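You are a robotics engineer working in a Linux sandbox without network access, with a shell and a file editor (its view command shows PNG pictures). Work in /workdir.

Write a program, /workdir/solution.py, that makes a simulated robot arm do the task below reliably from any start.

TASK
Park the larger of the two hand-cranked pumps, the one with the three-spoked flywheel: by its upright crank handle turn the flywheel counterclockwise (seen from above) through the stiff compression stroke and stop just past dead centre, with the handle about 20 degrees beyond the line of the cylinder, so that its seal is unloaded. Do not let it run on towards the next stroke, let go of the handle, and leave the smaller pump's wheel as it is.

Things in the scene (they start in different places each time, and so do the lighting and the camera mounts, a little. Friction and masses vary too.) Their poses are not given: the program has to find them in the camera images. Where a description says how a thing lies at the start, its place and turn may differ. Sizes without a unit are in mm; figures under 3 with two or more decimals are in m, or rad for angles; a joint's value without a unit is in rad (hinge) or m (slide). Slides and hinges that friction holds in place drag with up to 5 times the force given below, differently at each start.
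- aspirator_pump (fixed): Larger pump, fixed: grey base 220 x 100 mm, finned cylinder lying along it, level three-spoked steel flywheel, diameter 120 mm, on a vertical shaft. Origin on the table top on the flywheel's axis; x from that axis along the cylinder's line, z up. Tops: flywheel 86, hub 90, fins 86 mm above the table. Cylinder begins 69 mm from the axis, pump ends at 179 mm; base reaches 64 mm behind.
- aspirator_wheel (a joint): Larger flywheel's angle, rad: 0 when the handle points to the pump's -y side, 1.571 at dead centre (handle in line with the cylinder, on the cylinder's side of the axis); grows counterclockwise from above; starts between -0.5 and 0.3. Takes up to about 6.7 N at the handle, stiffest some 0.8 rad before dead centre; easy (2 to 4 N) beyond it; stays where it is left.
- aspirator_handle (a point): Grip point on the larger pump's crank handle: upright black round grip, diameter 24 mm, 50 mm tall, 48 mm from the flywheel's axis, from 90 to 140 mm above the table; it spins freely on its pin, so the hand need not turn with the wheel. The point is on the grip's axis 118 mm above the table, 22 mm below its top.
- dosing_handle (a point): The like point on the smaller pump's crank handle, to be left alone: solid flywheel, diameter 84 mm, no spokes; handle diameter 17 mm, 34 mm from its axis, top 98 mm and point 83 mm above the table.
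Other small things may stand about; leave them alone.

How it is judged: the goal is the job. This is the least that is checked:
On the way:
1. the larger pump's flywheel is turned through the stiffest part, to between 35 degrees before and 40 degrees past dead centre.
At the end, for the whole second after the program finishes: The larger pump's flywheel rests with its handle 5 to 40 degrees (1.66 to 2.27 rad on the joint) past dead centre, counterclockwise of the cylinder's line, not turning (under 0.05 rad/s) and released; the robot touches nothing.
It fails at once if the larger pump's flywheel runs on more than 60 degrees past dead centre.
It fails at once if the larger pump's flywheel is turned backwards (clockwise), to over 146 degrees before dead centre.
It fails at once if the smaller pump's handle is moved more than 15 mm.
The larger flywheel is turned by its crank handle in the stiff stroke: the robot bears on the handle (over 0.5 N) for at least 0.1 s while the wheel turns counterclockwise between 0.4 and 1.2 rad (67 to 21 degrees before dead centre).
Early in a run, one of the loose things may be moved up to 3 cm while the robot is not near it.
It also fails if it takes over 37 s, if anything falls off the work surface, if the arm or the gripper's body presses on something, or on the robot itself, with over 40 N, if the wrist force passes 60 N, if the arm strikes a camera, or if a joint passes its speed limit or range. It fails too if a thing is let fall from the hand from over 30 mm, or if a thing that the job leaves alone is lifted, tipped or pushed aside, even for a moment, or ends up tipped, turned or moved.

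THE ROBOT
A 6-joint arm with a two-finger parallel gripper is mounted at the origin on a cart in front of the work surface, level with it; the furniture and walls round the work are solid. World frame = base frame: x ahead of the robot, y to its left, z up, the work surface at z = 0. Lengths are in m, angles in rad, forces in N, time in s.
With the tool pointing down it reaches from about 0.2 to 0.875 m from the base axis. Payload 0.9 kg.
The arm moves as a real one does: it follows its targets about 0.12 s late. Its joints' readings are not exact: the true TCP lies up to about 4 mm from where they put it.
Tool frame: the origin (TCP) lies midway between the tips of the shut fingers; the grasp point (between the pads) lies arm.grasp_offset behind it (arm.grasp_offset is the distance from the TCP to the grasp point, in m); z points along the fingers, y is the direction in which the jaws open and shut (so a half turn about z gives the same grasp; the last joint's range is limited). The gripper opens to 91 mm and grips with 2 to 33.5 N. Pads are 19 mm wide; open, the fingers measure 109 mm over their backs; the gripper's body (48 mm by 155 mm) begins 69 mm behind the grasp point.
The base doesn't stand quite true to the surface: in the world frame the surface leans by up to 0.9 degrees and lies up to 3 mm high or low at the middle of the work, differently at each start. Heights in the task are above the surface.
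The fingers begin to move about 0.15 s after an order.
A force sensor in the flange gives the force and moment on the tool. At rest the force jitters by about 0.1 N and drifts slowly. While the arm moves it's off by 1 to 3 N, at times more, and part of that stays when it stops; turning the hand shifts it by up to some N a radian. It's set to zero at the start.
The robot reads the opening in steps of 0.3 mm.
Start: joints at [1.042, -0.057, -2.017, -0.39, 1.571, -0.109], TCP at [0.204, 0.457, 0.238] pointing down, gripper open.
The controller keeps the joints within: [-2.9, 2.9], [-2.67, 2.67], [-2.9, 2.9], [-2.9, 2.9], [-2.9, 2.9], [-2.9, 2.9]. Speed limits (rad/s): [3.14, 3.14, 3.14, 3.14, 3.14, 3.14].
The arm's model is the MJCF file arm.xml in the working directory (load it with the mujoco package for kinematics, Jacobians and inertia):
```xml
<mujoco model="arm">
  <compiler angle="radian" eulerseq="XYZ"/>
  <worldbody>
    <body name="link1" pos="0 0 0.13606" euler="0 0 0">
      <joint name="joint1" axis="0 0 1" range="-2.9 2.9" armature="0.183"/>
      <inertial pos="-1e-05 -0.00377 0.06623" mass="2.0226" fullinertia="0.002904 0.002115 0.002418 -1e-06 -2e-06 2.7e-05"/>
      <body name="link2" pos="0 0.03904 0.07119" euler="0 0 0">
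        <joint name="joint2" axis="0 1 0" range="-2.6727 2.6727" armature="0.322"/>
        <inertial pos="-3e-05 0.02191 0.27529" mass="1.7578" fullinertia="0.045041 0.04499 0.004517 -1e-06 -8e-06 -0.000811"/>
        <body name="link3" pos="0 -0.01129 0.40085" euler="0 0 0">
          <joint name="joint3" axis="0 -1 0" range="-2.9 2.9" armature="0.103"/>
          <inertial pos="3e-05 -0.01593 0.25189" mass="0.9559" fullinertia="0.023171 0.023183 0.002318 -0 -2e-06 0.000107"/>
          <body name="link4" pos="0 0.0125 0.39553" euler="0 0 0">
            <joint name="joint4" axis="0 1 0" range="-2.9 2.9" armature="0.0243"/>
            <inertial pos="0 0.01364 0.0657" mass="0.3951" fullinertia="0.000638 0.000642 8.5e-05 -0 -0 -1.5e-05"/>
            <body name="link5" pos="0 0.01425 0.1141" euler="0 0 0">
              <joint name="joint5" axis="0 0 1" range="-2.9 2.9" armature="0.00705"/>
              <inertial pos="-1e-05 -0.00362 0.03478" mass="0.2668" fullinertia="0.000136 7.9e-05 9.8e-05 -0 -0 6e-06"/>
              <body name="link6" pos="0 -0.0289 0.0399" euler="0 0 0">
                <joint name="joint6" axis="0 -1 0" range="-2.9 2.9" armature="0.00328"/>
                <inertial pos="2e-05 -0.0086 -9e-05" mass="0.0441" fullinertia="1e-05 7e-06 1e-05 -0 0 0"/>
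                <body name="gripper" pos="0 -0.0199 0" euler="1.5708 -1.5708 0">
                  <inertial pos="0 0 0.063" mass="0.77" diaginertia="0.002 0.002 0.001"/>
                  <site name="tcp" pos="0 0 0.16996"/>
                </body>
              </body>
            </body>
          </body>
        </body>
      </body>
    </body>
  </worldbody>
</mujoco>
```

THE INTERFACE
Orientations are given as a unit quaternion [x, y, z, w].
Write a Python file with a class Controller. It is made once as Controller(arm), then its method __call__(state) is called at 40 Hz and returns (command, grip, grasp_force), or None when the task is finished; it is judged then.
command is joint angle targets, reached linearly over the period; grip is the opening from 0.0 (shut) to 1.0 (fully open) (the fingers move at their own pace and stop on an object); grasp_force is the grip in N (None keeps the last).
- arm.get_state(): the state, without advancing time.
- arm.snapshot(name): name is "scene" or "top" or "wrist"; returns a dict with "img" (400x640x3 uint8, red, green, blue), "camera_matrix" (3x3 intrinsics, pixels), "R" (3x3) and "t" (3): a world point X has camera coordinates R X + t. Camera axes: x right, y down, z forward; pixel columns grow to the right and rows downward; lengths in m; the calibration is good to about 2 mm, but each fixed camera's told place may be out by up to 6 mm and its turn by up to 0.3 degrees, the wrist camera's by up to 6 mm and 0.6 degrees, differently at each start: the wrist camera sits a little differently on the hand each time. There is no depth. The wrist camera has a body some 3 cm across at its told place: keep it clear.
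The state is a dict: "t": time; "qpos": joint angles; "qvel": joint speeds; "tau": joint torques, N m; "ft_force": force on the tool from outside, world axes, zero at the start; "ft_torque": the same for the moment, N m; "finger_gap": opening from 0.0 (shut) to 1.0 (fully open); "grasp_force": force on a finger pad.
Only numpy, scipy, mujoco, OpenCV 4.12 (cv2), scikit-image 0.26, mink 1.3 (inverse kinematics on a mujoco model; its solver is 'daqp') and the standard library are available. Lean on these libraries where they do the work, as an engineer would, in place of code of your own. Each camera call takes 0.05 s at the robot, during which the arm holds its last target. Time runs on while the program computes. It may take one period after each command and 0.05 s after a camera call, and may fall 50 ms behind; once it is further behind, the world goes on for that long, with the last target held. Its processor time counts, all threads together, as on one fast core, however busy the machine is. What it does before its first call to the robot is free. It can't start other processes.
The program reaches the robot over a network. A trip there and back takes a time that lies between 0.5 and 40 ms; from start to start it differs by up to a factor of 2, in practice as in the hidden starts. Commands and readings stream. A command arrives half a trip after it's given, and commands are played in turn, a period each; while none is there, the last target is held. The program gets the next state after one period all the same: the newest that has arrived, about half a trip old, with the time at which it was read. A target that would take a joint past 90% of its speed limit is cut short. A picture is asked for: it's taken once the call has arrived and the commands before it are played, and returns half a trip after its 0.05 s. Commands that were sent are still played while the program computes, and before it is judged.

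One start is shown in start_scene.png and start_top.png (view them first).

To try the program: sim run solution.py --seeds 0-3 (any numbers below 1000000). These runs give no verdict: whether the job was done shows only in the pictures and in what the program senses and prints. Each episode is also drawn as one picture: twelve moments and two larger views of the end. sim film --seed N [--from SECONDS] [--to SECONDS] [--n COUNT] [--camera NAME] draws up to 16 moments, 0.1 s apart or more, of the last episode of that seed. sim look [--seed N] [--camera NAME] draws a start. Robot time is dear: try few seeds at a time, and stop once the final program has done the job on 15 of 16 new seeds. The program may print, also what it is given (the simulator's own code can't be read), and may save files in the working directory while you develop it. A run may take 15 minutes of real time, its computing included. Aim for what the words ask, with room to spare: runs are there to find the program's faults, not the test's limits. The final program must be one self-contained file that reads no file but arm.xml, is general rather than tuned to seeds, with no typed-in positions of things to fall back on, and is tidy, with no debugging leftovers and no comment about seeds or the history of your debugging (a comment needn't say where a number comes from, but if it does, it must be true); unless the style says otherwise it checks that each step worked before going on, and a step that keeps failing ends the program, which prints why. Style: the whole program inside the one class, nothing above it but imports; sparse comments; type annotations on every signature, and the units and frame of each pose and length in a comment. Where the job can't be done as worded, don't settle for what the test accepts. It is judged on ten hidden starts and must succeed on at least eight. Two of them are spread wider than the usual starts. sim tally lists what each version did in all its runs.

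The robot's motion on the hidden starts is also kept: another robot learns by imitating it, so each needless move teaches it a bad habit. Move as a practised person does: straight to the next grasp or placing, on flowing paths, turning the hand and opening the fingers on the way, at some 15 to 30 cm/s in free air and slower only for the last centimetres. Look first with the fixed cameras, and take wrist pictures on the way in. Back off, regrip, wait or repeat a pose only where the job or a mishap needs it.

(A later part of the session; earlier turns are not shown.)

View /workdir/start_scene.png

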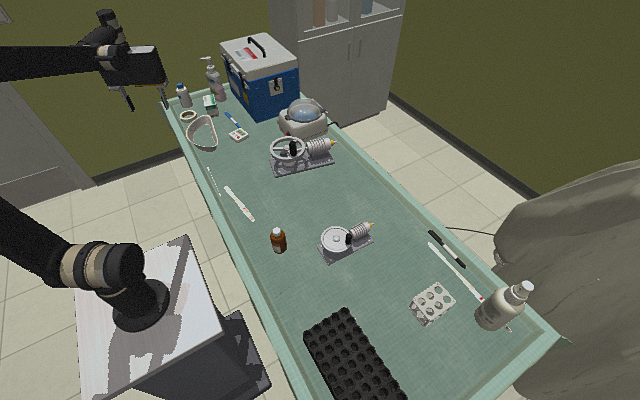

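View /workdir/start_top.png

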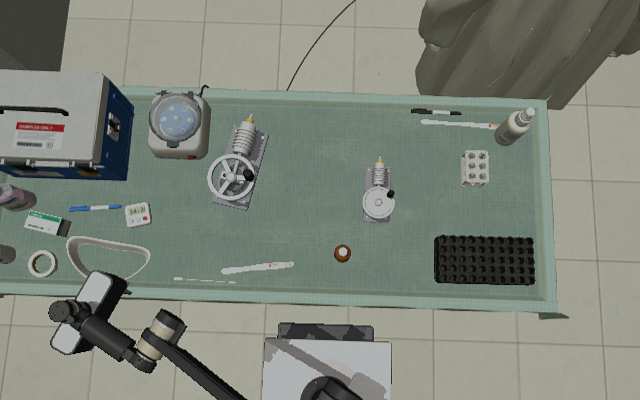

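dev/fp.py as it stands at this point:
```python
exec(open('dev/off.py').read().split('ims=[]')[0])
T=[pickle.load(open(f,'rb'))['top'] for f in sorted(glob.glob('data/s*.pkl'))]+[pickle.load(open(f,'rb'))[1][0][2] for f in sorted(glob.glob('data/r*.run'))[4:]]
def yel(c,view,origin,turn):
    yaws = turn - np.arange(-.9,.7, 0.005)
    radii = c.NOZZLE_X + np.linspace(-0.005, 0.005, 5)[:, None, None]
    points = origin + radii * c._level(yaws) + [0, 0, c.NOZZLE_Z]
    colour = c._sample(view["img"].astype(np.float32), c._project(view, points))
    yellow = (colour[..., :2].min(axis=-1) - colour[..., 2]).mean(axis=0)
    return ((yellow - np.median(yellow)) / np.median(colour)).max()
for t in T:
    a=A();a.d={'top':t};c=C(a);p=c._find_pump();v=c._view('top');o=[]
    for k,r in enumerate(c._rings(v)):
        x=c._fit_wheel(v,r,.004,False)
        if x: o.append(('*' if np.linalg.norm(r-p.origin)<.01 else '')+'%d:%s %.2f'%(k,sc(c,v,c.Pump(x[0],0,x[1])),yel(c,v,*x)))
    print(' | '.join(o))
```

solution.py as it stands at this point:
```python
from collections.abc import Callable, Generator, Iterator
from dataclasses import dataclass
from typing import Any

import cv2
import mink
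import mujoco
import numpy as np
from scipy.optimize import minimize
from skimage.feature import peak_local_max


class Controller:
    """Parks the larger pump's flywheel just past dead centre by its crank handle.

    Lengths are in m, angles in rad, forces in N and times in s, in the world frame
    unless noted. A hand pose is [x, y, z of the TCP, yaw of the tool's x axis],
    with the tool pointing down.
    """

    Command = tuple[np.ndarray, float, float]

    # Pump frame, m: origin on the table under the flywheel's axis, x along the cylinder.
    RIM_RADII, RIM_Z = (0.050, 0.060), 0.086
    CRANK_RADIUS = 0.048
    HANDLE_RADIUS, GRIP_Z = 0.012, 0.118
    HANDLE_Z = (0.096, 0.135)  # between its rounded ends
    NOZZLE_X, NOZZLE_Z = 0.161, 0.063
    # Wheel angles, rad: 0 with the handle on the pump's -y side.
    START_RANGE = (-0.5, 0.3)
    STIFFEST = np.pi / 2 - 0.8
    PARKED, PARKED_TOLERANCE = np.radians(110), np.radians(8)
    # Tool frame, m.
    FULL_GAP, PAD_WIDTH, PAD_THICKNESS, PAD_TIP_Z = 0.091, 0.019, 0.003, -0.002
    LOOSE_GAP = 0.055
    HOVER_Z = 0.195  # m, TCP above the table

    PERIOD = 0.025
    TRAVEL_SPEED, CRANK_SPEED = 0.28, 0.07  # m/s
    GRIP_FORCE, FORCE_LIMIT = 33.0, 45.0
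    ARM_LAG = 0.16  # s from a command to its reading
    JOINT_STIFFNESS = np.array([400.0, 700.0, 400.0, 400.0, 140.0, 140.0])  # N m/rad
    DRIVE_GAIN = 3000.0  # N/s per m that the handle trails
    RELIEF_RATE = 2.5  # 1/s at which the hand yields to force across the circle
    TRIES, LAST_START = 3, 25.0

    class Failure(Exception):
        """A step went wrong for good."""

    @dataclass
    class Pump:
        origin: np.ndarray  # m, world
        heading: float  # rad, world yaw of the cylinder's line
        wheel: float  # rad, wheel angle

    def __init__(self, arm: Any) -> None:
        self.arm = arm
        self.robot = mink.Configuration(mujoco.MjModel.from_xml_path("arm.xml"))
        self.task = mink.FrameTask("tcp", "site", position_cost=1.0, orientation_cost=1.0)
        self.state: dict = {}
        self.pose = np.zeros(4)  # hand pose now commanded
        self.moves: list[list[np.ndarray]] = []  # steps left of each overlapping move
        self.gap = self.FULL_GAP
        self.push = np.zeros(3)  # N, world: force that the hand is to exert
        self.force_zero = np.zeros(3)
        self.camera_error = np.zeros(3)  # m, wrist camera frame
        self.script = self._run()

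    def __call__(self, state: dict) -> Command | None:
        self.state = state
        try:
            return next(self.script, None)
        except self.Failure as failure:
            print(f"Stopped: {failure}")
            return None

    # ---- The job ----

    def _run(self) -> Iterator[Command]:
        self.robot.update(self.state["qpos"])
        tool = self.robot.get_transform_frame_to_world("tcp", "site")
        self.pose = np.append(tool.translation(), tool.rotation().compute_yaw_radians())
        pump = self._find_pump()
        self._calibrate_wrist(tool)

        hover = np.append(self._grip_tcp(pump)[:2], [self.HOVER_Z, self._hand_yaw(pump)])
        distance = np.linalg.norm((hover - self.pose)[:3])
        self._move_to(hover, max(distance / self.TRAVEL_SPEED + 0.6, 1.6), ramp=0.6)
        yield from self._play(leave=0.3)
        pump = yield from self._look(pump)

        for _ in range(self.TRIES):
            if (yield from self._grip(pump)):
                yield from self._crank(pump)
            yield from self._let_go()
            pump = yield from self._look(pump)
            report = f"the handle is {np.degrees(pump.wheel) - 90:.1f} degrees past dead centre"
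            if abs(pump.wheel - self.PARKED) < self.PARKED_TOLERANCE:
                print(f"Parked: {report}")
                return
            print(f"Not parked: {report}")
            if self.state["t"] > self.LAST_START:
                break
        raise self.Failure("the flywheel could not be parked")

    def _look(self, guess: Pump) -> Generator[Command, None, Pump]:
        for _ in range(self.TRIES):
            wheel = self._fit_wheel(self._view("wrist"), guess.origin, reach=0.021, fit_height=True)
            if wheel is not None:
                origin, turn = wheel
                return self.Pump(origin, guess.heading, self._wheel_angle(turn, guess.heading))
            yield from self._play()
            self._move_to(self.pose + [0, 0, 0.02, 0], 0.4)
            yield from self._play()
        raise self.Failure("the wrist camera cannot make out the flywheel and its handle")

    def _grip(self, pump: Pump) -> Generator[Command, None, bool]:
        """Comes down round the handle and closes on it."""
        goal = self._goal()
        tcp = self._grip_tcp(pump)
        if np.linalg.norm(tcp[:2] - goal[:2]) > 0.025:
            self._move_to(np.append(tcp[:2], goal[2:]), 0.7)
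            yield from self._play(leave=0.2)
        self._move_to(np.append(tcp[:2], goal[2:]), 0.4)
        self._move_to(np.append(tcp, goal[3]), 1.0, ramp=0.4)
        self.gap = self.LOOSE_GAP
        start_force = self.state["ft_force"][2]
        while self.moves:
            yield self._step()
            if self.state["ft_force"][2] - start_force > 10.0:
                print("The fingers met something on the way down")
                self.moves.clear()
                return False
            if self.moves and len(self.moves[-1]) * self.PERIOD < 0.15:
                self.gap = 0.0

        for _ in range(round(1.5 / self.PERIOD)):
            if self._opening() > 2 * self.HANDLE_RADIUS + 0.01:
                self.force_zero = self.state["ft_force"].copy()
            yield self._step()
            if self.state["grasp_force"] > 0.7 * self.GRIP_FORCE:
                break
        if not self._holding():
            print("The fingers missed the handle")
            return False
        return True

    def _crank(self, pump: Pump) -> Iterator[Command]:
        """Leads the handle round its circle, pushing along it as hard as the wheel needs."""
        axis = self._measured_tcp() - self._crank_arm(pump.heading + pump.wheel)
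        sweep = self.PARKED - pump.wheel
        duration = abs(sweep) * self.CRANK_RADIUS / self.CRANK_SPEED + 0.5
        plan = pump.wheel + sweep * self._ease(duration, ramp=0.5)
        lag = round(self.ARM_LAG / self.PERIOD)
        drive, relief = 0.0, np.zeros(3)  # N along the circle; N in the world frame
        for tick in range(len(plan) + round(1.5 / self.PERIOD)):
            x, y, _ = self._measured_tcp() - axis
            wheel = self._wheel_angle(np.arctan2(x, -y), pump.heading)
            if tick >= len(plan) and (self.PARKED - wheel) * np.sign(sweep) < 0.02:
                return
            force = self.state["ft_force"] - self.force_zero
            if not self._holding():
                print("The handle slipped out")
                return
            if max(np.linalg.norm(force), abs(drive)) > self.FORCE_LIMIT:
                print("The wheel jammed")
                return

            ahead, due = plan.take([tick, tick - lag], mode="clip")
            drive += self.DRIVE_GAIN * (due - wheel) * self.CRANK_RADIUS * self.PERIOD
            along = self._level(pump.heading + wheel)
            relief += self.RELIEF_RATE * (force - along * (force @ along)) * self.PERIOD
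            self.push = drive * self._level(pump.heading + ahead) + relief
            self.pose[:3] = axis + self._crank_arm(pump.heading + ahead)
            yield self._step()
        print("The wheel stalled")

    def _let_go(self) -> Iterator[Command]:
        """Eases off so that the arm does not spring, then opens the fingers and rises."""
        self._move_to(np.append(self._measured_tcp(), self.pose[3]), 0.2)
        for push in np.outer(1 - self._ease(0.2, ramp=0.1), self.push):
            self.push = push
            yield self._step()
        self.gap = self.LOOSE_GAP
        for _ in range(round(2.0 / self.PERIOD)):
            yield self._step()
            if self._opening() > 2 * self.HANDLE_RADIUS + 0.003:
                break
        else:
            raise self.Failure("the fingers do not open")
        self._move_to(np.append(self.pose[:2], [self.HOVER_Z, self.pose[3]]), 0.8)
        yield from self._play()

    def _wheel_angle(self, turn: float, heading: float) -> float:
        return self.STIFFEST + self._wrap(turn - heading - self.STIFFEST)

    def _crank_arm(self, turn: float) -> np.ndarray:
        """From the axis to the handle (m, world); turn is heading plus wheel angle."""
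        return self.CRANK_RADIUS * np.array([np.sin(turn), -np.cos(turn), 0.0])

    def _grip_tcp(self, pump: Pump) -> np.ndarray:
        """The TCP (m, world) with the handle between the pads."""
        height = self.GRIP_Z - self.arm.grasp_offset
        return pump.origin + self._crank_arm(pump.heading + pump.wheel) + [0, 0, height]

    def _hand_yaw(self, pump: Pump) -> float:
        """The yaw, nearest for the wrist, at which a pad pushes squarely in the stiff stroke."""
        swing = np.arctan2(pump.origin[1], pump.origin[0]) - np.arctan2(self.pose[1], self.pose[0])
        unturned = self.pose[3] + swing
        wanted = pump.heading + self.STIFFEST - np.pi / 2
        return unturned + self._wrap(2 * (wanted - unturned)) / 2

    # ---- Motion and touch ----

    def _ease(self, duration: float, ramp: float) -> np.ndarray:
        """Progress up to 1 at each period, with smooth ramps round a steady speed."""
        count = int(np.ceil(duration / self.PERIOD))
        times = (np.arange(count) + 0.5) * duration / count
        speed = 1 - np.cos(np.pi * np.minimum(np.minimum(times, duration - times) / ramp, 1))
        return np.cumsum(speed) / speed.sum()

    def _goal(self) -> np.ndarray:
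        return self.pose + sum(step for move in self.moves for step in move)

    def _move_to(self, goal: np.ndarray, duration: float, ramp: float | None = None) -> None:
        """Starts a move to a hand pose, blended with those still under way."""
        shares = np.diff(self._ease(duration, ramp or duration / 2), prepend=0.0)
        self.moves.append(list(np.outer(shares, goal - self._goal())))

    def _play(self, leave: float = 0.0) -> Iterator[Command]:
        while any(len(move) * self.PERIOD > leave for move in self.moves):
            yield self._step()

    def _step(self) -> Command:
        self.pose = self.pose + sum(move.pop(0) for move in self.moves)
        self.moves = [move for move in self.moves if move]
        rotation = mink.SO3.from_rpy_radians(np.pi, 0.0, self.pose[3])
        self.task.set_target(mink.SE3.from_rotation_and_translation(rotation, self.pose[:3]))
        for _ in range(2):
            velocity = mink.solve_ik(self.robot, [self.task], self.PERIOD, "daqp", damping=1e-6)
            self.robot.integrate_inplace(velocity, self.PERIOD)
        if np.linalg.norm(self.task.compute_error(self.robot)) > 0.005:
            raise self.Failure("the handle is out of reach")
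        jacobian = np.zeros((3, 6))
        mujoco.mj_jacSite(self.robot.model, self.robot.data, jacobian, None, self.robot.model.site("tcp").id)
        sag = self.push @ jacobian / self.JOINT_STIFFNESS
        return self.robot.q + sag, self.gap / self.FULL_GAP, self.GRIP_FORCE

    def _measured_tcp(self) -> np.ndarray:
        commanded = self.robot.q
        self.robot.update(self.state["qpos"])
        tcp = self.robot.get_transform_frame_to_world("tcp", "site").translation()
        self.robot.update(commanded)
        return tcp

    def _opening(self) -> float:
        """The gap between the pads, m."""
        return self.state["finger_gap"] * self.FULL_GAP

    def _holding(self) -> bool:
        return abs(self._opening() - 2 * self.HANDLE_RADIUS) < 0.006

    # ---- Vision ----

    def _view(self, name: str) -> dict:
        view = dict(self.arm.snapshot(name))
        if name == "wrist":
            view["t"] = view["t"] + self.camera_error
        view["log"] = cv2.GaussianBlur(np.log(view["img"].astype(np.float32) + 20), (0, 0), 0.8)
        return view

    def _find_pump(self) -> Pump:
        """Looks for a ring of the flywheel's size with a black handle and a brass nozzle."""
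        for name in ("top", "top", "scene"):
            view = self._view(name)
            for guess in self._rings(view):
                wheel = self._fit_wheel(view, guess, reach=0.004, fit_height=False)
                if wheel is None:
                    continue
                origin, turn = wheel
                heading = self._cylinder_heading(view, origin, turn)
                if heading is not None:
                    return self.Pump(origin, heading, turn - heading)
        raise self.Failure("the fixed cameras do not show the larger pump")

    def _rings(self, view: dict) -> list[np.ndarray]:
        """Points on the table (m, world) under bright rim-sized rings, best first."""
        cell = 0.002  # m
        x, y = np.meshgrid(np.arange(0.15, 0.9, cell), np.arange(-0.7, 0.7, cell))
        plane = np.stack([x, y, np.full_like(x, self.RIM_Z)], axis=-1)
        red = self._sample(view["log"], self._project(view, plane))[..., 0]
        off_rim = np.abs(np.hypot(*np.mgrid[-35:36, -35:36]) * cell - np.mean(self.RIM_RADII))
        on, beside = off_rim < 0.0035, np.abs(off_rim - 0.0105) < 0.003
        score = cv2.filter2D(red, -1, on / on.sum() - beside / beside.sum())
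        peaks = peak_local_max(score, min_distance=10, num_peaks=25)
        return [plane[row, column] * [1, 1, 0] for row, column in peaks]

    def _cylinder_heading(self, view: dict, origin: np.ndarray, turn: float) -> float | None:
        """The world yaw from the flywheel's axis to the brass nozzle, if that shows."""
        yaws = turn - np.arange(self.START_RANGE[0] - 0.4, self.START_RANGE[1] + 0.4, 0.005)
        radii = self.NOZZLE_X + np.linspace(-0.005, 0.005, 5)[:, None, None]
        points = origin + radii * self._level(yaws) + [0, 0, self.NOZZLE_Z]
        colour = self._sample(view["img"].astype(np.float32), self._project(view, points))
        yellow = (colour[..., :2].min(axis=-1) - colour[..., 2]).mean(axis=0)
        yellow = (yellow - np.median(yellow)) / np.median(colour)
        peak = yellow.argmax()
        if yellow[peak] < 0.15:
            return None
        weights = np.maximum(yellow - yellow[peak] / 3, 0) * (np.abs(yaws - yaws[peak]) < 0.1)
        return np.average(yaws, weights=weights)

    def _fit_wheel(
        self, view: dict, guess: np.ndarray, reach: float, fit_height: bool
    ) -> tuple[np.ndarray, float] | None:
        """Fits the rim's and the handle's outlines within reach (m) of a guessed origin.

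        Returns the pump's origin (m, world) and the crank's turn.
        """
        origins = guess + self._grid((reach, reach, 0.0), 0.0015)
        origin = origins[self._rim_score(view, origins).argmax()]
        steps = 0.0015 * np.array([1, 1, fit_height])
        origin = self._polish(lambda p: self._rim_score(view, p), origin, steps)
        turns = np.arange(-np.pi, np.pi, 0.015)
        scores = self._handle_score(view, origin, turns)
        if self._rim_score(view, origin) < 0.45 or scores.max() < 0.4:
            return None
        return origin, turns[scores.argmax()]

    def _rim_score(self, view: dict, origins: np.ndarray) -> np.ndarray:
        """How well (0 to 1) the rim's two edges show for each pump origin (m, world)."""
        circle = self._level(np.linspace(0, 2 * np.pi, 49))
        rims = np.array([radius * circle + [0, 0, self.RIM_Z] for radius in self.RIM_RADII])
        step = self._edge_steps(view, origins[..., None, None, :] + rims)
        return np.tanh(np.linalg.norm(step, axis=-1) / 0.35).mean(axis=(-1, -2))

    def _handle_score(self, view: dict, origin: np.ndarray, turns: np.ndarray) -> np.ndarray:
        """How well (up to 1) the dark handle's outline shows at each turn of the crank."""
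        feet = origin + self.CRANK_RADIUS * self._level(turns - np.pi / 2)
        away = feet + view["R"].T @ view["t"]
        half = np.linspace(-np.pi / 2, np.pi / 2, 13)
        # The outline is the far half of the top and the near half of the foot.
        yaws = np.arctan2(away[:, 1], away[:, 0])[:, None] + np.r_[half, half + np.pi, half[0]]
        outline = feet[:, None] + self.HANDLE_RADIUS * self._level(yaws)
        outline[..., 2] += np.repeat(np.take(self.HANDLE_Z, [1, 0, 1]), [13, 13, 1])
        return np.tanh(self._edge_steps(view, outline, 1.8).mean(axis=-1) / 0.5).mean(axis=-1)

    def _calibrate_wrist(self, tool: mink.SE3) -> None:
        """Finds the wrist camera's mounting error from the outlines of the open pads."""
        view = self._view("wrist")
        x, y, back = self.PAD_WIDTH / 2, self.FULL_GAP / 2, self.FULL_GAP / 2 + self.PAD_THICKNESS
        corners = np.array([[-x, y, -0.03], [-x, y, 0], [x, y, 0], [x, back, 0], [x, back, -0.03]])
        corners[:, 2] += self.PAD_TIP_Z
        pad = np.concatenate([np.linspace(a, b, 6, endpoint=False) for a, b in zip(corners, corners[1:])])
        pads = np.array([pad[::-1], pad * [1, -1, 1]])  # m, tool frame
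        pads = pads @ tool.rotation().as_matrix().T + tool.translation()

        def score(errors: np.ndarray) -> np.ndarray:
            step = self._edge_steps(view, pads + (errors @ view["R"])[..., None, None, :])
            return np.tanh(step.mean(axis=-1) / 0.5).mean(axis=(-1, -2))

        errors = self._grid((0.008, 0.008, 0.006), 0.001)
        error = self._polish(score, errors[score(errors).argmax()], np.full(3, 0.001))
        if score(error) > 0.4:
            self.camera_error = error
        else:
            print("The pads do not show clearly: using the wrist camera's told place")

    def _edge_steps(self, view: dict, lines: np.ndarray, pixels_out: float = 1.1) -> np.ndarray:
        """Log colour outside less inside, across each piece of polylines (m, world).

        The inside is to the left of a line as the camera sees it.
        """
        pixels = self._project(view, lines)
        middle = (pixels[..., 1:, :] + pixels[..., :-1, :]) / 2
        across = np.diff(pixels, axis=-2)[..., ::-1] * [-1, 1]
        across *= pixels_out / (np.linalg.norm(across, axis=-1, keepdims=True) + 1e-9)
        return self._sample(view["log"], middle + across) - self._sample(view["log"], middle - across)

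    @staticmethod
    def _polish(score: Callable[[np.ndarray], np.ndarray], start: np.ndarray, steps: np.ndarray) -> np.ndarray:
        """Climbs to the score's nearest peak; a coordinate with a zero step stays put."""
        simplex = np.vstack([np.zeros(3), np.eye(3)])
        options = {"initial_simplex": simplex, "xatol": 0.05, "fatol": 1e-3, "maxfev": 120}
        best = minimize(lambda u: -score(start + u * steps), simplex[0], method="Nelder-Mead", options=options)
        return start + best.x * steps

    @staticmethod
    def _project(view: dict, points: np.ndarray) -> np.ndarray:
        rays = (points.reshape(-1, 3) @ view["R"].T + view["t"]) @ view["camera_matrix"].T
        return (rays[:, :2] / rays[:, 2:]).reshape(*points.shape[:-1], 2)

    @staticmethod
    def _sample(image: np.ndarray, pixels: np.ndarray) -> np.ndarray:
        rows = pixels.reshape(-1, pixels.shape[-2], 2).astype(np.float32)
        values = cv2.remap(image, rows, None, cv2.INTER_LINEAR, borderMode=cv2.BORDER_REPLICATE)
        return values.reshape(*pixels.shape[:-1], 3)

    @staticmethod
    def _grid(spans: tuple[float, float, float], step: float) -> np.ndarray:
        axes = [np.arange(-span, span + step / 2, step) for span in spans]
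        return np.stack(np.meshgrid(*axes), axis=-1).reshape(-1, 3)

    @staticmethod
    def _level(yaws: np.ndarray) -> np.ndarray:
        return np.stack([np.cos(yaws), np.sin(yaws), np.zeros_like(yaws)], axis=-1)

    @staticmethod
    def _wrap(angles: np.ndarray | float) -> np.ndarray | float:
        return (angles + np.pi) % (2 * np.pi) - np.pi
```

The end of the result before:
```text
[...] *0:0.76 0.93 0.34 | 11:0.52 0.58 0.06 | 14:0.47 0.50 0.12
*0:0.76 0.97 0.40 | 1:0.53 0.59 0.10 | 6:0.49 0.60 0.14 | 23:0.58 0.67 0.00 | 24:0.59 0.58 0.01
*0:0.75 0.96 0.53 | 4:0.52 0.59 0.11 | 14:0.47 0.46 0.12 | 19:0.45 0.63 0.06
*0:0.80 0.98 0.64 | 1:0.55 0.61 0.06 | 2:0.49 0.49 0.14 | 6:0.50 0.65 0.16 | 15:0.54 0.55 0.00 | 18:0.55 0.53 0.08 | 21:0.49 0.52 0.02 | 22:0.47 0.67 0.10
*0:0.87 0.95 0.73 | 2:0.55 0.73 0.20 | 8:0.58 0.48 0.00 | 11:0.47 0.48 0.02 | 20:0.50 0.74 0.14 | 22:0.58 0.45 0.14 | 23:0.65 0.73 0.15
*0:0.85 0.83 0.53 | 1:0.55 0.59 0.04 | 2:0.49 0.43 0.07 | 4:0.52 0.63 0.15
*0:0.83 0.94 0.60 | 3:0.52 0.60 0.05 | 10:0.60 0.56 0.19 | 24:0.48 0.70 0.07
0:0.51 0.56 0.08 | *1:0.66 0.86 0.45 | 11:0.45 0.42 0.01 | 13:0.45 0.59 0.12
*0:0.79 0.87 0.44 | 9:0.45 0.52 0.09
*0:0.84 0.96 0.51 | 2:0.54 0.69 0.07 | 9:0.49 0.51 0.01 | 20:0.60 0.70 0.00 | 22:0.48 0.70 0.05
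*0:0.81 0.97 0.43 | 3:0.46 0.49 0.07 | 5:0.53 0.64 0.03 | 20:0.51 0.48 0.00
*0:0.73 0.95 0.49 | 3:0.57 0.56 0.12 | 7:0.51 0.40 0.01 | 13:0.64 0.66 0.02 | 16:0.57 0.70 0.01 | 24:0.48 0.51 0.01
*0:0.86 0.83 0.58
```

```bash
cd /workdir; python - <<'E'
s=open('solution.py').read()
a=s.index('            for guess in self._rings(view):');b=s.index('        raise self.Failure("the fixed cameras')
s=s[:a]+'''            found = []
            for guess in self._rings(view):
                origin, turn, match = self._fit_wheel(view, guess, reach=0.004, fit_height=False)
                heading, brass = self._cylinder_heading(view, origin, turn)
                found.append((match * brass, self.Pump(origin, heading, turn - heading)))
            evidence, pump = max(found, key=lambda pair: pair[0], default=(0.0, None))
            if evidence > 0.12:
                return pump
'''+s[b:]
s=s.replace("num_peaks=25","num_peaks=12")
s=s.replace('''turn: float) -> float | None:
        """The world yaw from the flywheel's axis to the brass nozzle, if that shows."""''','''turn: float) -> tuple[float, float]:
        """The world yaw from the flywheel's axis to the brass nozzle, and how clearly that shows."""''')
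s=s.replace('''        yellow = (yellow - np.median(yellow)) / np.median(colour)
        peak = yellow.argmax()
        if yellow[peak] < 0.15:
            return None
        weights = np.maximum(yellow - yellow[peak] / 3, 0) * (np.abs(yaws - yaws[peak]) < 0.1)
        return np.average(yaws, weights=weights)''','''        yellow = (yellow - np.median(yellow)) / (np.median(colour) + 10)
        peak = yellow.argmax()
        weights = np.maximum(yellow - yellow[peak] / 3, 1e-9) * (np.abs(yaws - yaws[peak]) < 0.1)
        return np.average(yaws, weights=weights), yellow[peak]''')
s=s.replace("tuple[np.ndarray, float] | None:","tuple[np.ndarray, float, float]:").replace("Returns the pump's origin (m, world) and the crank's turn.","Returns the pump's origin (m, world), the crank's turn and the match (up to 1).")
s=s.replace('''        if self._rim_score(view, origin) < 0.45 or scores.max() < 0.4:
            return None
        return origin, turns[scores.argmax()]''','''        return origin, turns[scores.argmax()], self._rim_score(view, origin) * max(scores.max(), 0.0)''')
s=s.replace('''            wheel = self._fit_wheel(self._view("wrist"), guess.origin, reach=0.021, fit_height=True)
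            if wheel is not None:
                origin, turn = wheel
''','''            view = self._view("wrist")
            origin, turn, match = self._fit_wheel(view, guess.origin, reach=0.021, fit_height=True)
            if match > 0.28:
''')
s=s.replace("0.28, 0.07  # m/s","0.28, 0.055  # m/s").replace("RELIEF_RATE = 2.5","RELIEF_RATE = 3.5").replace("GRIP_FORCE, FORCE_LIMIT = 33.0, 45.0","GRIP_FORCE, FORCE_LIMIT = 33.0, 48.0")
s=s.replace('''    with the tool pointing down.
''','''    with the tool pointing down. The crank's turn is the pump's heading plus the wheel angle.
''').replace('(m, world); turn is heading plus wheel angle."""','(m, world)."""')
s=s.replace("self.gap = self.FULL_GAP\n","self.gap = self.FULL_GAP  # m, opening now commanded\n").replace("self.force_zero = np.zeros(3)\n","self.force_zero = np.zeros(3)  # N, world\n")
s=s.replace("self.pose = np.zeros(4)  # hand","self.pose = np.zeros(4)  # hand").replace("TRIES, LAST_START = 3, 25.0","TRIES = 3\n    LAST_START = 25.0  # s, after which no new try begins")
s=s.replace('''    def _measured_tcp(self) -> np.ndarray:
''','''    def _measured_tcp(self) -> np.ndarray:
        """The TCP (m, world) by the joints' readings."""
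''').replace('''    def _goal(self) -> np.ndarray:
''','''    def _goal(self) -> np.ndarray:
        """The hand pose once all moves under way are played."""
''')
open('solution.py','w').write(s)
E
cat > dev/fp.py <<'E'
exec(open('dev/off.py').read().split('ims=[]')[0])
R=[pickle.load(open(f,'rb')) for f in sorted(glob.glob('data/r*.run'))[4:]]
D=[pickle.load(open(f,'rb')) for f in sorted(glob.glob('data/s*.pkl'))]+[{'top':r[1][0][2]} for r in R]
for d in D:
  for n in ('top','scene'):
    if n not in d: continue
    a=A();a.d=d;c=C(a);t=time.time();v=c._view(n);o=[]
    for r in c._rings(v):
        x=c._fit_wheel(v,r,.004,False);o.append((round(float(x[2]*c._cylinder_heading(v,*x[:2])[1]),2),r[:2].round(2).tolist()))
    print(n,sorted(o)[::-1][:2],'%.2f'%(time.time()-t),end='   ')
  print()
E
OMP_NUM_THREADS=1 python dev/fp.py
cat solution.py dev/wrap.txt > dev/w.py; sim run dev/w.py --seeds 14 | grep -v drawn
cat >> dev/w.py <<'E'
    n=0
    def _crank(s,p):
        s.n+=1
        if s.n==1: s.PARKED=1.7
        yield from super()._crank(p)
        s.PARKED=np.radians(110)
E
sim run dev/w.py --seeds 2 | grep -v drawn
```

```text
top [(0.32, [0.49, 0.06]), (0.03, [0.2, 0.63])] 0.29   scene [(0.57, [0.48, 0.06]), (0.16, [0.66, 0.66])] 0.26   
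top [(0.22, [0.54, -0.17]), (0.02, [0.22, 0.56])] 0.26   scene [(0.31, [0.54, -0.17]), (0.21, [0.44, 0.67])] 0.24   
top [(0.28, [0.46, -0.15]), (0.04, [0.23, 0.54])] 0.27   scene [(0.24, [0.63, 0.68]), (0.13, [0.47, -0.16])] 0.29   
top [(0.35, [0.51, 0.12]), (0.03, [0.22, 0.56])] 0.27   scene [(0.4, [0.51, 0.12]), (0.1, [0.66, 0.66])] 0.27   
top [(0.46, [0.49, 0.15]), (0.05, [0.23, 0.53])] 0.27   scene [(0.53, [0.49, 0.16]), (0.06, [0.64, 0.63])] 0.29   
top [(0.56, [0.43, -0.04]), (0.08, [0.22, 0.56])] 0.28   scene [(0.86, [0.43, -0.05]), (0.07, [0.71, 0.44])] 0.26   
top [(0.35, [0.56, 0.09]), (0.05, [0.23, 0.53])] 0.30   scene [(0.42, [0.56, 0.09]), (0.07, [0.65, 0.64])] 0.30   
top [(0.42, [0.54, 0.01]), (0.06, [0.24, 0.53])] 0.30   scene [(0.44, [0.54, 0.01]), (0.08, [0.57, 0.07])] 0.27   
top [(0.24, [0.49, 0.21]), (0.02, [0.21, 0.56])] 0.27   
top [(0.28, [0.57, -0.1]), (0.03, [0.24, 0.54])] 0.29   
top [(0.38, [0.58, -0.13]), (0.03, [0.23, 0.56])] 0.28   
top [(0.31, [0.56, 0.13]), (0.01, [0.8, 0.52])] 0.27   
top [(0.31, [0.47, -0.06]), (0.04, [0.22, 0.57])] 0.28   
top [(0.38, [0.56, 0.27]), (0.03, [0.24, 0.55])] 0.27   
seed 14: ran (9.05 s, 0.07 s of it while the program computed)
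  peaks (forces smoothed over 0.04 s; joint_speed as a share of its limit): {'wrist_N': 27.27, 'joint_speed': 0.23}
  printed:
    look t=2.78 [ 0.4713 -0.0676 -0.0034] [ 3.4 -8.2 -3.4] hd 0.54 wheel -0.056 (was -0.056) [ 1.6  3.4 -0.7]
    look t=7.67 [ 0.4712 -0.0682 -0.004 ] [-0.1 -0.6 -0.6] hd 0.54 wheel 1.939 (was -0.056) [ 1.6  3.4 -0.7]
    Parked: the handle is 21.1 degrees past dead centre
1 run
seed 2: ran (12.47 s, 0.1 s of it while the program computed)
  peaks (forces smoothed over 0.04 s; joint_speed as a share of its limit): {'wrist_N': 19.74, 'joint_speed': 0.25}
  printed:
    look t=2.42 [ 0.4885  0.054  -0.0033] [-2.7 -3.6 -3.3] hd -0.58 wheel 0.036 (was 0.021) [1.  4.9 0.8]
    look t=7.09 [ 0.4876  0.0547 -0.0041] [-1.   0.7 -0.8] hd -0.58 wheel 1.671 (was 0.036) [1.  4.9 0.8]
    Not parked: the handle is 5.7 degrees past dead centre
    look t=11.09 [ 0.4872  0.0551 -0.0046] [-0.4  0.3 -0.5] hd -0.58 wheel 1.896 (was 1.671) [1.  4.9 0.8]
    Parked: the handle is 18.6 degrees past dead centre
1 run
```

```bash
cd /workdir; python - <<'E'
s=open('solution.py').read()
s=s.replace('''        for name in ("top", "top", "scene"):
            view = self._view(name)''','''        for _ in range(self.TRIES):
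            view = self._view("top")''').replace("the fixed cameras do not show","the top camera does not show")
open('solution.py','w').write(s)
E
cat solution.py; sim run solution.py --seeds 100-107
```

```text
from collections.abc import Callable, Generator, Iterator
from dataclasses import dataclass
from typing import Any

import cv2
import mink
import mujoco
import numpy as np
from scipy.optimize import minimize
from skimage.feature import peak_local_max


class Controller:
    """Parks the larger pump's flywheel just past dead centre by its crank handle.

    Lengths are in m, angles in rad, forces in N and times in s, in the world frame
    unless noted. A hand pose is [x, y, z of the TCP, yaw of the tool's x axis],
    with the tool pointing down. The crank's turn is the pump's heading plus the wheel angle.
    """

    Command = tuple[np.ndarray, float, float]

    # Pump frame, m: origin on the table under the flywheel's axis, x along the cylinder.
    RIM_RADII, RIM_Z = (0.050, 0.060), 0.086
    CRANK_RADIUS = 0.048
    HANDLE_RADIUS, GRIP_Z = 0.012, 0.118
    HANDLE_Z = (0.096, 0.135)  # between its rounded ends
    NOZZLE_X, NOZZLE_Z = 0.161, 0.063
    # Wheel angles, rad: 0 with the handle on the pump's -y side.
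    START_RANGE = (-0.5, 0.3)
    STIFFEST = np.pi / 2 - 0.8
    PARKED, PARKED_TOLERANCE = np.radians(110), np.radians(8)
    # Tool frame, m.
    FULL_GAP, PAD_WIDTH, PAD_THICKNESS, PAD_TIP_Z = 0.091, 0.019, 0.003, -0.002
    LOOSE_GAP = 0.055
    HOVER_Z = 0.195  # m, TCP above the table

    PERIOD = 0.025
    TRAVEL_SPEED, CRANK_SPEED = 0.28, 0.055  # m/s
    GRIP_FORCE, FORCE_LIMIT = 33.0, 48.0
    ARM_LAG = 0.16  # s from a command to its reading
    JOINT_STIFFNESS = np.array([400.0, 700.0, 400.0, 400.0, 140.0, 140.0])  # N m/rad
    DRIVE_GAIN = 3000.0  # N/s per m that the handle trails
    RELIEF_RATE = 3.5  # 1/s at which the hand yields to force across the circle
    TRIES = 3
    LAST_START = 25.0  # s, after which no new try begins

    class Failure(Exception):
        """A step went wrong for good."""

    @dataclass
    class Pump:
        origin: np.ndarray  # m, world
        heading: float  # rad, world yaw of the cylinder's line
        wheel: float  # rad, wheel angle

    def __init__(self, arm: Any) -> None:
        self.arm = arm
        self.robot = mink.Configuration(mujoco.MjModel.from_xml_path("arm.xml"))
        self.task = mink.FrameTask("tcp", "site", position_cost=1.0, orientation_cost=1.0)
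        self.state: dict = {}
        self.pose = np.zeros(4)  # hand pose now commanded
        self.moves: list[list[np.ndarray]] = []  # steps left of each overlapping move
        self.gap = self.FULL_GAP  # m, opening now commanded
        self.push = np.zeros(3)  # N, world: force that the hand is to exert
        self.force_zero = np.zeros(3)  # N, world
        self.camera_error = np.zeros(3)  # m, wrist camera frame
        self.script = self._run()

    def __call__(self, state: dict) -> Command | None:
        self.state = state
        try:
            return next(self.script, None)
        except self.Failure as failure:
            print(f"Stopped: {failure}")
            return None

    # ---- The job ----

    def _run(self) -> Iterator[Command]:
        self.robot.update(self.state["qpos"])
        tool = self.robot.get_transform_frame_to_world("tcp", "site")
        self.pose = np.append(tool.translation(), tool.rotation().compute_yaw_radians())
        pump = self._find_pump()
        self._calibrate_wrist(tool)

        hover = np.append(self._grip_tcp(pump)[:2], [self.HOVER_Z, self._hand_yaw(pump)])
        distance = np.linalg.norm((hover - self.pose)[:3])
        self._move_to(hover, max(distance / self.TRAVEL_SPEED + 0.6, 1.6), ramp=0.6)
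        yield from self._play(leave=0.3)
        pump = yield from self._look(pump)

        for _ in range(self.TRIES):
            if (yield from self._grip(pump)):
                yield from self._crank(pump)
            yield from self._let_go()
            pump = yield from self._look(pump)
            report = f"the handle is {np.degrees(pump.wheel) - 90:.1f} degrees past dead centre"
            if abs(pump.wheel - self.PARKED) < self.PARKED_TOLERANCE:
                print(f"Parked: {report}")
                return
            print(f"Not parked: {report}")
            if self.state["t"] > self.LAST_START:
                break
        raise self.Failure("the flywheel could not be parked")

    def _look(self, guess: Pump) -> Generator[Command, None, Pump]:
        for _ in range(self.TRIES):
            view = self._view("wrist")
            origin, turn, match = self._fit_wheel(view, guess.origin, reach=0.021, fit_height=True)
            if match > 0.28:
                return self.Pump(origin, guess.heading, self._wheel_angle(turn, guess.heading))
            yield from self._play()
            self._move_to(self.pose + [0, 0, 0.02, 0], 0.4)
            yield from self._play()
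        raise self.Failure("the wrist camera cannot make out the flywheel and its handle")

    def _grip(self, pump: Pump) -> Generator[Command, None, bool]:
        """Comes down round the handle and closes on it."""
        goal = self._goal()
        tcp = self._grip_tcp(pump)
        if np.linalg.norm(tcp[:2] - goal[:2]) > 0.025:
            self._move_to(np.append(tcp[:2], goal[2:]), 0.7)
            yield from self._play(leave=0.2)
        self._move_to(np.append(tcp[:2], goal[2:]), 0.4)
        self._move_to(np.append(tcp, goal[3]), 1.0, ramp=0.4)
        self.gap = self.LOOSE_GAP
        start_force = self.state["ft_force"][2]
        while self.moves:
            yield self._step()
            if self.state["ft_force"][2] - start_force > 10.0:
                print("The fingers met something on the way down")
                self.moves.clear()
                return False
            if self.moves and len(self.moves[-1]) * self.PERIOD < 0.15:
                self.gap = 0.0

        for _ in range(round(1.5 / self.PERIOD)):
            if self._opening() > 2 * self.HANDLE_RADIUS + 0.01:
                self.force_zero = self.state["ft_force"].copy()
            yield self._step()
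            if self.state["grasp_force"] > 0.7 * self.GRIP_FORCE:
                break
        if not self._holding():
            print("The fingers missed the handle")
            return False
        return True

    def _crank(self, pump: Pump) -> Iterator[Command]:
        """Leads the handle round its circle, pushing along it as hard as the wheel needs."""
        axis = self._measured_tcp() - self._crank_arm(pump.heading + pump.wheel)
        sweep = self.PARKED - pump.wheel
        duration = abs(sweep) * self.CRANK_RADIUS / self.CRANK_SPEED + 0.5
        plan = pump.wheel + sweep * self._ease(duration, ramp=0.5)
        lag = round(self.ARM_LAG / self.PERIOD)
        drive, relief = 0.0, np.zeros(3)  # N along the circle; N in the world frame
        for tick in range(len(plan) + round(1.5 / self.PERIOD)):
            x, y, _ = self._measured_tcp() - axis
            wheel = self._wheel_angle(np.arctan2(x, -y), pump.heading)
            if tick >= len(plan) and (self.PARKED - wheel) * np.sign(sweep) < 0.02:
                return
            force = self.state["ft_force"] - self.force_zero
            if not self._holding():
                print("The handle slipped out")
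                return
            if max(np.linalg.norm(force), abs(drive)) > self.FORCE_LIMIT:
                print("The wheel jammed")
                return

            ahead, due = plan.take([tick, tick - lag], mode="clip")
            drive += self.DRIVE_GAIN * (due - wheel) * self.CRANK_RADIUS * self.PERIOD
            along = self._level(pump.heading + wheel)
            relief += self.RELIEF_RATE * (force - along * (force @ along)) * self.PERIOD
            self.push = drive * self._level(pump.heading + ahead) + relief
            self.pose[:3] = axis + self._crank_arm(pump.heading + ahead)
            yield self._step()
        print("The wheel stalled")

    def _let_go(self) -> Iterator[Command]:
        """Eases off so that the arm does not spring, then opens the fingers and rises."""
        self._move_to(np.append(self._measured_tcp(), self.pose[3]), 0.2)
        for push in np.outer(1 - self._ease(0.2, ramp=0.1), self.push):
            self.push = push
            yield self._step()
        self.gap = self.LOOSE_GAP
        for _ in range(round(2.0 / self.PERIOD)):
            yield self._step()
            if self._opening() > 2 * self.HANDLE_RADIUS + 0.003:
                break
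        else:
            raise self.Failure("the fingers do not open")
        self._move_to(np.append(self.pose[:2], [self.HOVER_Z, self.pose[3]]), 0.8)
        yield from self._play()

    def _wheel_angle(self, turn: float, heading: float) -> float:
        return self.STIFFEST + self._wrap(turn - heading - self.STIFFEST)

    def _crank_arm(self, turn: float) -> np.ndarray:
        """From the axis to the handle (m, world)."""
        return self.CRANK_RADIUS * np.array([np.sin(turn), -np.cos(turn), 0.0])

    def _grip_tcp(self, pump: Pump) -> np.ndarray:
        """The TCP (m, world) with the handle between the pads."""
        height = self.GRIP_Z - self.arm.grasp_offset
        return pump.origin + self._crank_arm(pump.heading + pump.wheel) + [0, 0, height]

    def _hand_yaw(self, pump: Pump) -> float:
        """The yaw, nearest for the wrist, at which a pad pushes squarely in the stiff stroke."""
        swing = np.arctan2(pump.origin[1], pump.origin[0]) - np.arctan2(self.pose[1], self.pose[0])
        unturned = self.pose[3] + swing
        wanted = pump.heading + self.STIFFEST - np.pi / 2
        return unturned + self._wrap(2 * (wanted - unturned)) / 2

    # ---- Motion and touch ----

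    def _ease(self, duration: float, ramp: float) -> np.ndarray:
        """Progress up to 1 at each period, with smooth ramps round a steady speed."""
        count = int(np.ceil(duration / self.PERIOD))
        times = (np.arange(count) + 0.5) * duration / count
        speed = 1 - np.cos(np.pi * np.minimum(np.minimum(times, duration - times) / ramp, 1))
        return np.cumsum(speed) / speed.sum()

    def _goal(self) -> np.ndarray:
        """The hand pose once all moves under way are played."""
        return self.pose + sum(step for move in self.moves for step in move)

    def _move_to(self, goal: np.ndarray, duration: float, ramp: float | None = None) -> None:
        """Starts a move to a hand pose, blended with those still under way."""
        shares = np.diff(self._ease(duration, ramp or duration / 2), prepend=0.0)
        self.moves.append(list(np.outer(shares, goal - self._goal())))

    def _play(self, leave: float = 0.0) -> Iterator[Command]:
        while any(len(move) * self.PERIOD > leave for move in self.moves):
            yield self._step()

    def _step(self) -> Command:
        self.pose = self.pose + sum(move.pop(0) for move in self.moves)
        self.moves = [move for move in self.moves if move]
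        rotation = mink.SO3.from_rpy_radians(np.pi, 0.0, self.pose[3])
        self.task.set_target(mink.SE3.from_rotation_and_translation(rotation, self.pose[:3]))
        for _ in range(2):
            velocity = mink.solve_ik(self.robot, [self.task], self.PERIOD, "daqp", damping=1e-6)
            self.robot.integrate_inplace(velocity, self.PERIOD)
        if np.linalg.norm(self.task.compute_error(self.robot)) > 0.005:
            raise self.Failure("the handle is out of reach")
        jacobian = np.zeros((3, 6))
        mujoco.mj_jacSite(self.robot.model, self.robot.data, jacobian, None, self.robot.model.site("tcp").id)
        sag = self.push @ jacobian / self.JOINT_STIFFNESS
        return self.robot.q + sag, self.gap / self.FULL_GAP, self.GRIP_FORCE

    def _measured_tcp(self) -> np.ndarray:
        """The TCP (m, world) by the joints' readings."""
        commanded = self.robot.q
        self.robot.update(self.state["qpos"])
        tcp = self.robot.get_transform_frame_to_world("tcp", "site").translation()
        self.robot.update(commanded)
        return tcp

    def _opening(self) -> float:
        """The gap between the pads, m."""
        return self.state["finger_gap"] * self.FULL_GAP

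    def _holding(self) -> bool:
        return abs(self._opening() - 2 * self.HANDLE_RADIUS) < 0.006

    # ---- Vision ----

    def _view(self, name: str) -> dict:
        view = dict(self.arm.snapshot(name))
        if name == "wrist":
            view["t"] = view["t"] + self.camera_error
        view["log"] = cv2.GaussianBlur(np.log(view["img"].astype(np.float32) + 20), (0, 0), 0.8)
        return view

    def _find_pump(self) -> Pump:
        """Looks for a ring of the flywheel's size with a black handle and a brass nozzle."""
        for _ in range(self.TRIES):
            view = self._view("top")
            found = []
            for guess in self._rings(view):
                origin, turn, match = self._fit_wheel(view, guess, reach=0.004, fit_height=False)
                heading, brass = self._cylinder_heading(view, origin, turn)
                found.append((match * brass, self.Pump(origin, heading, turn - heading)))
            evidence, pump = max(found, key=lambda pair: pair[0], default=(0.0, None))
            if evidence > 0.12:
                return pump
        raise self.Failure("the top camera does not show the larger pump")

    def _rings(self, view: dict) -> list[np.ndarray]:
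        """Points on the table (m, world) under bright rim-sized rings, best first."""
        cell = 0.002  # m
        x, y = np.meshgrid(np.arange(0.15, 0.9, cell), np.arange(-0.7, 0.7, cell))
        plane = np.stack([x, y, np.full_like(x, self.RIM_Z)], axis=-1)
        red = self._sample(view["log"], self._project(view, plane))[..., 0]
        off_rim = np.abs(np.hypot(*np.mgrid[-35:36, -35:36]) * cell - np.mean(self.RIM_RADII))
        on, beside = off_rim < 0.0035, np.abs(off_rim - 0.0105) < 0.003
        score = cv2.filter2D(red, -1, on / on.sum() - beside / beside.sum())
        peaks = peak_local_max(score, min_distance=10, num_peaks=12)
        return [plane[row, column] * [1, 1, 0] for row, column in peaks]

    def _cylinder_heading(self, view: dict, origin: np.ndarray, turn: float) -> tuple[float, float]:
        """The world yaw from the flywheel's axis to the brass nozzle, and how clearly that shows."""
        yaws = turn - np.arange(self.START_RANGE[0] - 0.4, self.START_RANGE[1] + 0.4, 0.005)
        radii = self.NOZZLE_X + np.linspace(-0.005, 0.005, 5)[:, None, None]
        points = origin + radii * self._level(yaws) + [0, 0, self.NOZZLE_Z]
        colour = self._sample(view["img"].astype(np.float32), self._project(view, points))
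        yellow = (colour[..., :2].min(axis=-1) - colour[..., 2]).mean(axis=0)
        yellow = (yellow - np.median(yellow)) / (np.median(colour) + 10)
        peak = yellow.argmax()
        weights = np.maximum(yellow - yellow[peak] / 3, 1e-9) * (np.abs(yaws - yaws[peak]) < 0.1)
        return np.average(yaws, weights=weights), yellow[peak]

    def _fit_wheel(
        self, view: dict, guess: np.ndarray, reach: float, fit_height: bool
    ) -> tuple[np.ndarray, float, float]:
        """Fits the rim's and the handle's outlines within reach (m) of a guessed origin.

        Returns the pump's origin (m, world), the crank's turn and the match (up to 1).
        """
        origins = guess + self._grid((reach, reach, 0.0), 0.0015)
        origin = origins[self._rim_score(view, origins).argmax()]
        steps = 0.0015 * np.array([1, 1, fit_height])
        origin = self._polish(lambda p: self._rim_score(view, p), origin, steps)
        turns = np.arange(-np.pi, np.pi, 0.015)
        scores = self._handle_score(view, origin, turns)
        return origin, turns[scores.argmax()], self._rim_score(view, origin) * max(scores.max(), 0.0)

    def _rim_score(self, view: dict, origins: np.ndarray) -> np.ndarray:
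        """How well (0 to 1) the rim's two edges show for each pump origin (m, world)."""
        circle = self._level(np.linspace(0, 2 * np.pi, 49))
        rims = np.array([radius * circle + [0, 0, self.RIM_Z] for radius in self.RIM_RADII])
        step = self._edge_steps(view, origins[..., None, None, :] + rims)
        return np.tanh(np.linalg.norm(step, axis=-1) / 0.35).mean(axis=(-1, -2))

    def _handle_score(self, view: dict, origin: np.ndarray, turns: np.ndarray) -> np.ndarray:
        """How well (up to 1) the dark handle's outline shows at each turn of the crank."""
        feet = origin + self.CRANK_RADIUS * self._level(turns - np.pi / 2)
        away = feet + view["R"].T @ view["t"]
        half = np.linspace(-np.pi / 2, np.pi / 2, 13)
        # The outline is the far half of the top and the near half of the foot.
        yaws = np.arctan2(away[:, 1], away[:, 0])[:, None] + np.r_[half, half + np.pi, half[0]]
        outline = feet[:, None] + self.HANDLE_RADIUS * self._level(yaws)
        outline[..., 2] += np.repeat(np.take(self.HANDLE_Z, [1, 0, 1]), [13, 13, 1])
        return np.tanh(self._edge_steps(view, outline, 1.8).mean(axis=-1) / 0.5).mean(axis=-1)

    def _calibrate_wrist(self, tool: mink.SE3) -> None:
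        """Finds the wrist camera's mounting error from the outlines of the open pads."""
        view = self._view("wrist")
        x, y, back = self.PAD_WIDTH / 2, self.FULL_GAP / 2, self.FULL_GAP / 2 + self.PAD_THICKNESS
        corners = np.array([[-x, y, -0.03], [-x, y, 0], [x, y, 0], [x, back, 0], [x, back, -0.03]])
        corners[:, 2] += self.PAD_TIP_Z
        pad = np.concatenate([np.linspace(a, b, 6, endpoint=False) for a, b in zip(corners, corners[1:])])
        pads = np.array([pad[::-1], pad * [1, -1, 1]])  # m, tool frame
        pads = pads @ tool.rotation().as_matrix().T + tool.translation()

        def score(errors: np.ndarray) -> np.ndarray:
            step = self._edge_steps(view, pads + (errors @ view["R"])[..., None, None, :])
            return np.tanh(step.mean(axis=-1) / 0.5).mean(axis=(-1, -2))

        errors = self._grid((0.008, 0.008, 0.006), 0.001)
        error = self._polish(score, errors[score(errors).argmax()], np.full(3, 0.001))
        if score(error) > 0.4:
            self.camera_error = error
        else:
            print("The pads do not show clearly: using the wrist camera's told place")

    def _edge_steps(self, view: dict, lines: np.ndarray, pixels_out: float = 1.1) -> np.ndarray:
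        """Log colour outside less inside, across each piece of polylines (m, world).

        The inside is to the left of a line as the camera sees it.
        """
        pixels = self._project(view, lines)
        middle = (pixels[..., 1:, :] + pixels[..., :-1, :]) / 2
        across = np.diff(pixels, axis=-2)[..., ::-1] * [-1, 1]
        across *= pixels_out / (np.linalg.norm(across, axis=-1, keepdims=True) + 1e-9)
        return self._sample(view["log"], middle + across) - self._sample(view["log"], middle - across)

    @staticmethod
    def _polish(score: Callable[[np.ndarray], np.ndarray], start: np.ndarray, steps: np.ndarray) -> np.ndarray:
        """Climbs to the score's nearest peak; a coordinate with a zero step stays put."""
        simplex = np.vstack([np.zeros(3), np.eye(3)])
        options = {"initial_simplex": simplex, "xatol": 0.05, "fatol": 1e-3, "maxfev": 120}
        best = minimize(lambda u: -score(start + u * steps), simplex[0], method="Nelder-Mead", options=options)
        return start + best.x * steps

    @staticmethod
    def _project(view: dict, points: np.ndarray) -> np.ndarray:
        rays = (points.reshape(-1, 3) @ view["R"].T + view["t"]) @ view["camera_matrix"].T
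        return (rays[:, :2] / rays[:, 2:]).reshape(*points.shape[:-1], 2)

    @staticmethod
    def _sample(image: np.ndarray, pixels: np.ndarray) -> np.ndarray:
        rows = pixels.reshape(-1, pixels.shape[-2], 2).astype(np.float32)
        values = cv2.remap(image, rows, None, cv2.INTER_LINEAR, borderMode=cv2.BORDER_REPLICATE)
        return values.reshape(*pixels.shape[:-1], 3)

    @staticmethod
    def _grid(spans: tuple[float, float, float], step: float) -> np.ndarray:
        axes = [np.arange(-span, span + step / 2, step) for span in spans]
        return np.stack(np.meshgrid(*axes), axis=-1).reshape(-1, 3)

    @staticmethod
    def _level(yaws: np.ndarray) -> np.ndarray:
        return np.stack([np.cos(yaws), np.sin(yaws), np.zeros_like(yaws)], axis=-1)

    @staticmethod
    def _wrap(angles: np.ndarray | float) -> np.ndarray | float:
        return (angles + np.pi) % (2 * np.pi) - np.pi
seed 100: ran (8.95 s)
  peaks (forces smoothed over 0.04 s; joint_speed as a share of its limit): {'wrist_N': 36.63, 'joint_speed': 0.29}
  printed:
    Parked: the handle is 19.2 degrees past dead centre
seed 101: ran (9.64 s, 0.1 s of it while the program computed)
  peaks (forces smoothed over 0.04 s; joint_speed as a share of its limit): {'wrist_N': 20.19, 'joint_speed': 0.23}
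  printed:
    Parked: the handle is 22.2 degrees past dead centre
seed 102: ran (8.71 s, 0.09 s of it while the program computed)
  peaks (forces smoothed over 0.04 s; joint_speed as a share of its limit): {'wrist_N': 17.31, 'joint_speed': 0.2}
  printed:
    Parked: the handle is 21.3 degrees past dead centre
seed 103: ran (9.11 s, 0.11 s of it while the program computed)
  peaks (forces smoothed over 0.04 s; joint_speed as a share of its limit): {'wrist_N': 18.14, 'joint_speed': 0.24}
  printed:
    Parked: the handle is 20.6 degrees past dead centre
seed 104: ran (8.05 s, 0.08 s of it while the program computed)
  peaks (forces smoothed over 0.04 s; joint_speed as a share of its limit): {'wrist_N': 18.13, 'joint_speed': 0.33}
  printed:
    Parked: the handle is 19.7 degrees past dead centre
seed 105: ran (8.58 s, 0.06 s of it while the program computed)
  peaks (forces smoothed over 0.04 s; joint_speed as a share of its limit): {'wrist_N': 10.16, 'joint_speed': 0.26}
  printed:
    Parked: the handle is 24.2 degrees past dead centre
seed 106: ran (9.72 s, 0.09 s of it while the program computed)
  peaks (forces smoothed over 0.04 s; joint_speed as a share of its limit): {'wrist_N': 12.64, 'joint_speed': 0.24}
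  printed:
    Parked: the handle is 20.8 degrees past dead centre
seed 107: ran (8.03 s, 0.09 s of it while the program computed)
  peaks (forces smoothed over 0.04 s; joint_speed as a share of its limit): {'wrist_N': 16.48, 'joint_speed': 0.22}
  printed:
    Parked: the handle is 22.6 degrees past dead centre
seed 100 drawn, picture: /workdir/pics/film_32_100.png
seed 101 drawn, picture: /workdir/pics/film_32_101.png
seed 102 drawn, picture: /workdir/pics/film_32_102.png
seed 103 drawn, picture: /workdir/pics/film_32_103.png
seed 104 drawn, picture: /workdir/pics/film_32_104.png
seed 105 drawn, picture: /workdir/pics/film_32_105.png
seed 106 drawn, picture: /workdir/pics/film_32_106.png
seed 107 drawn, picture: /workdir/pics/film_32_107.png
8 run
```

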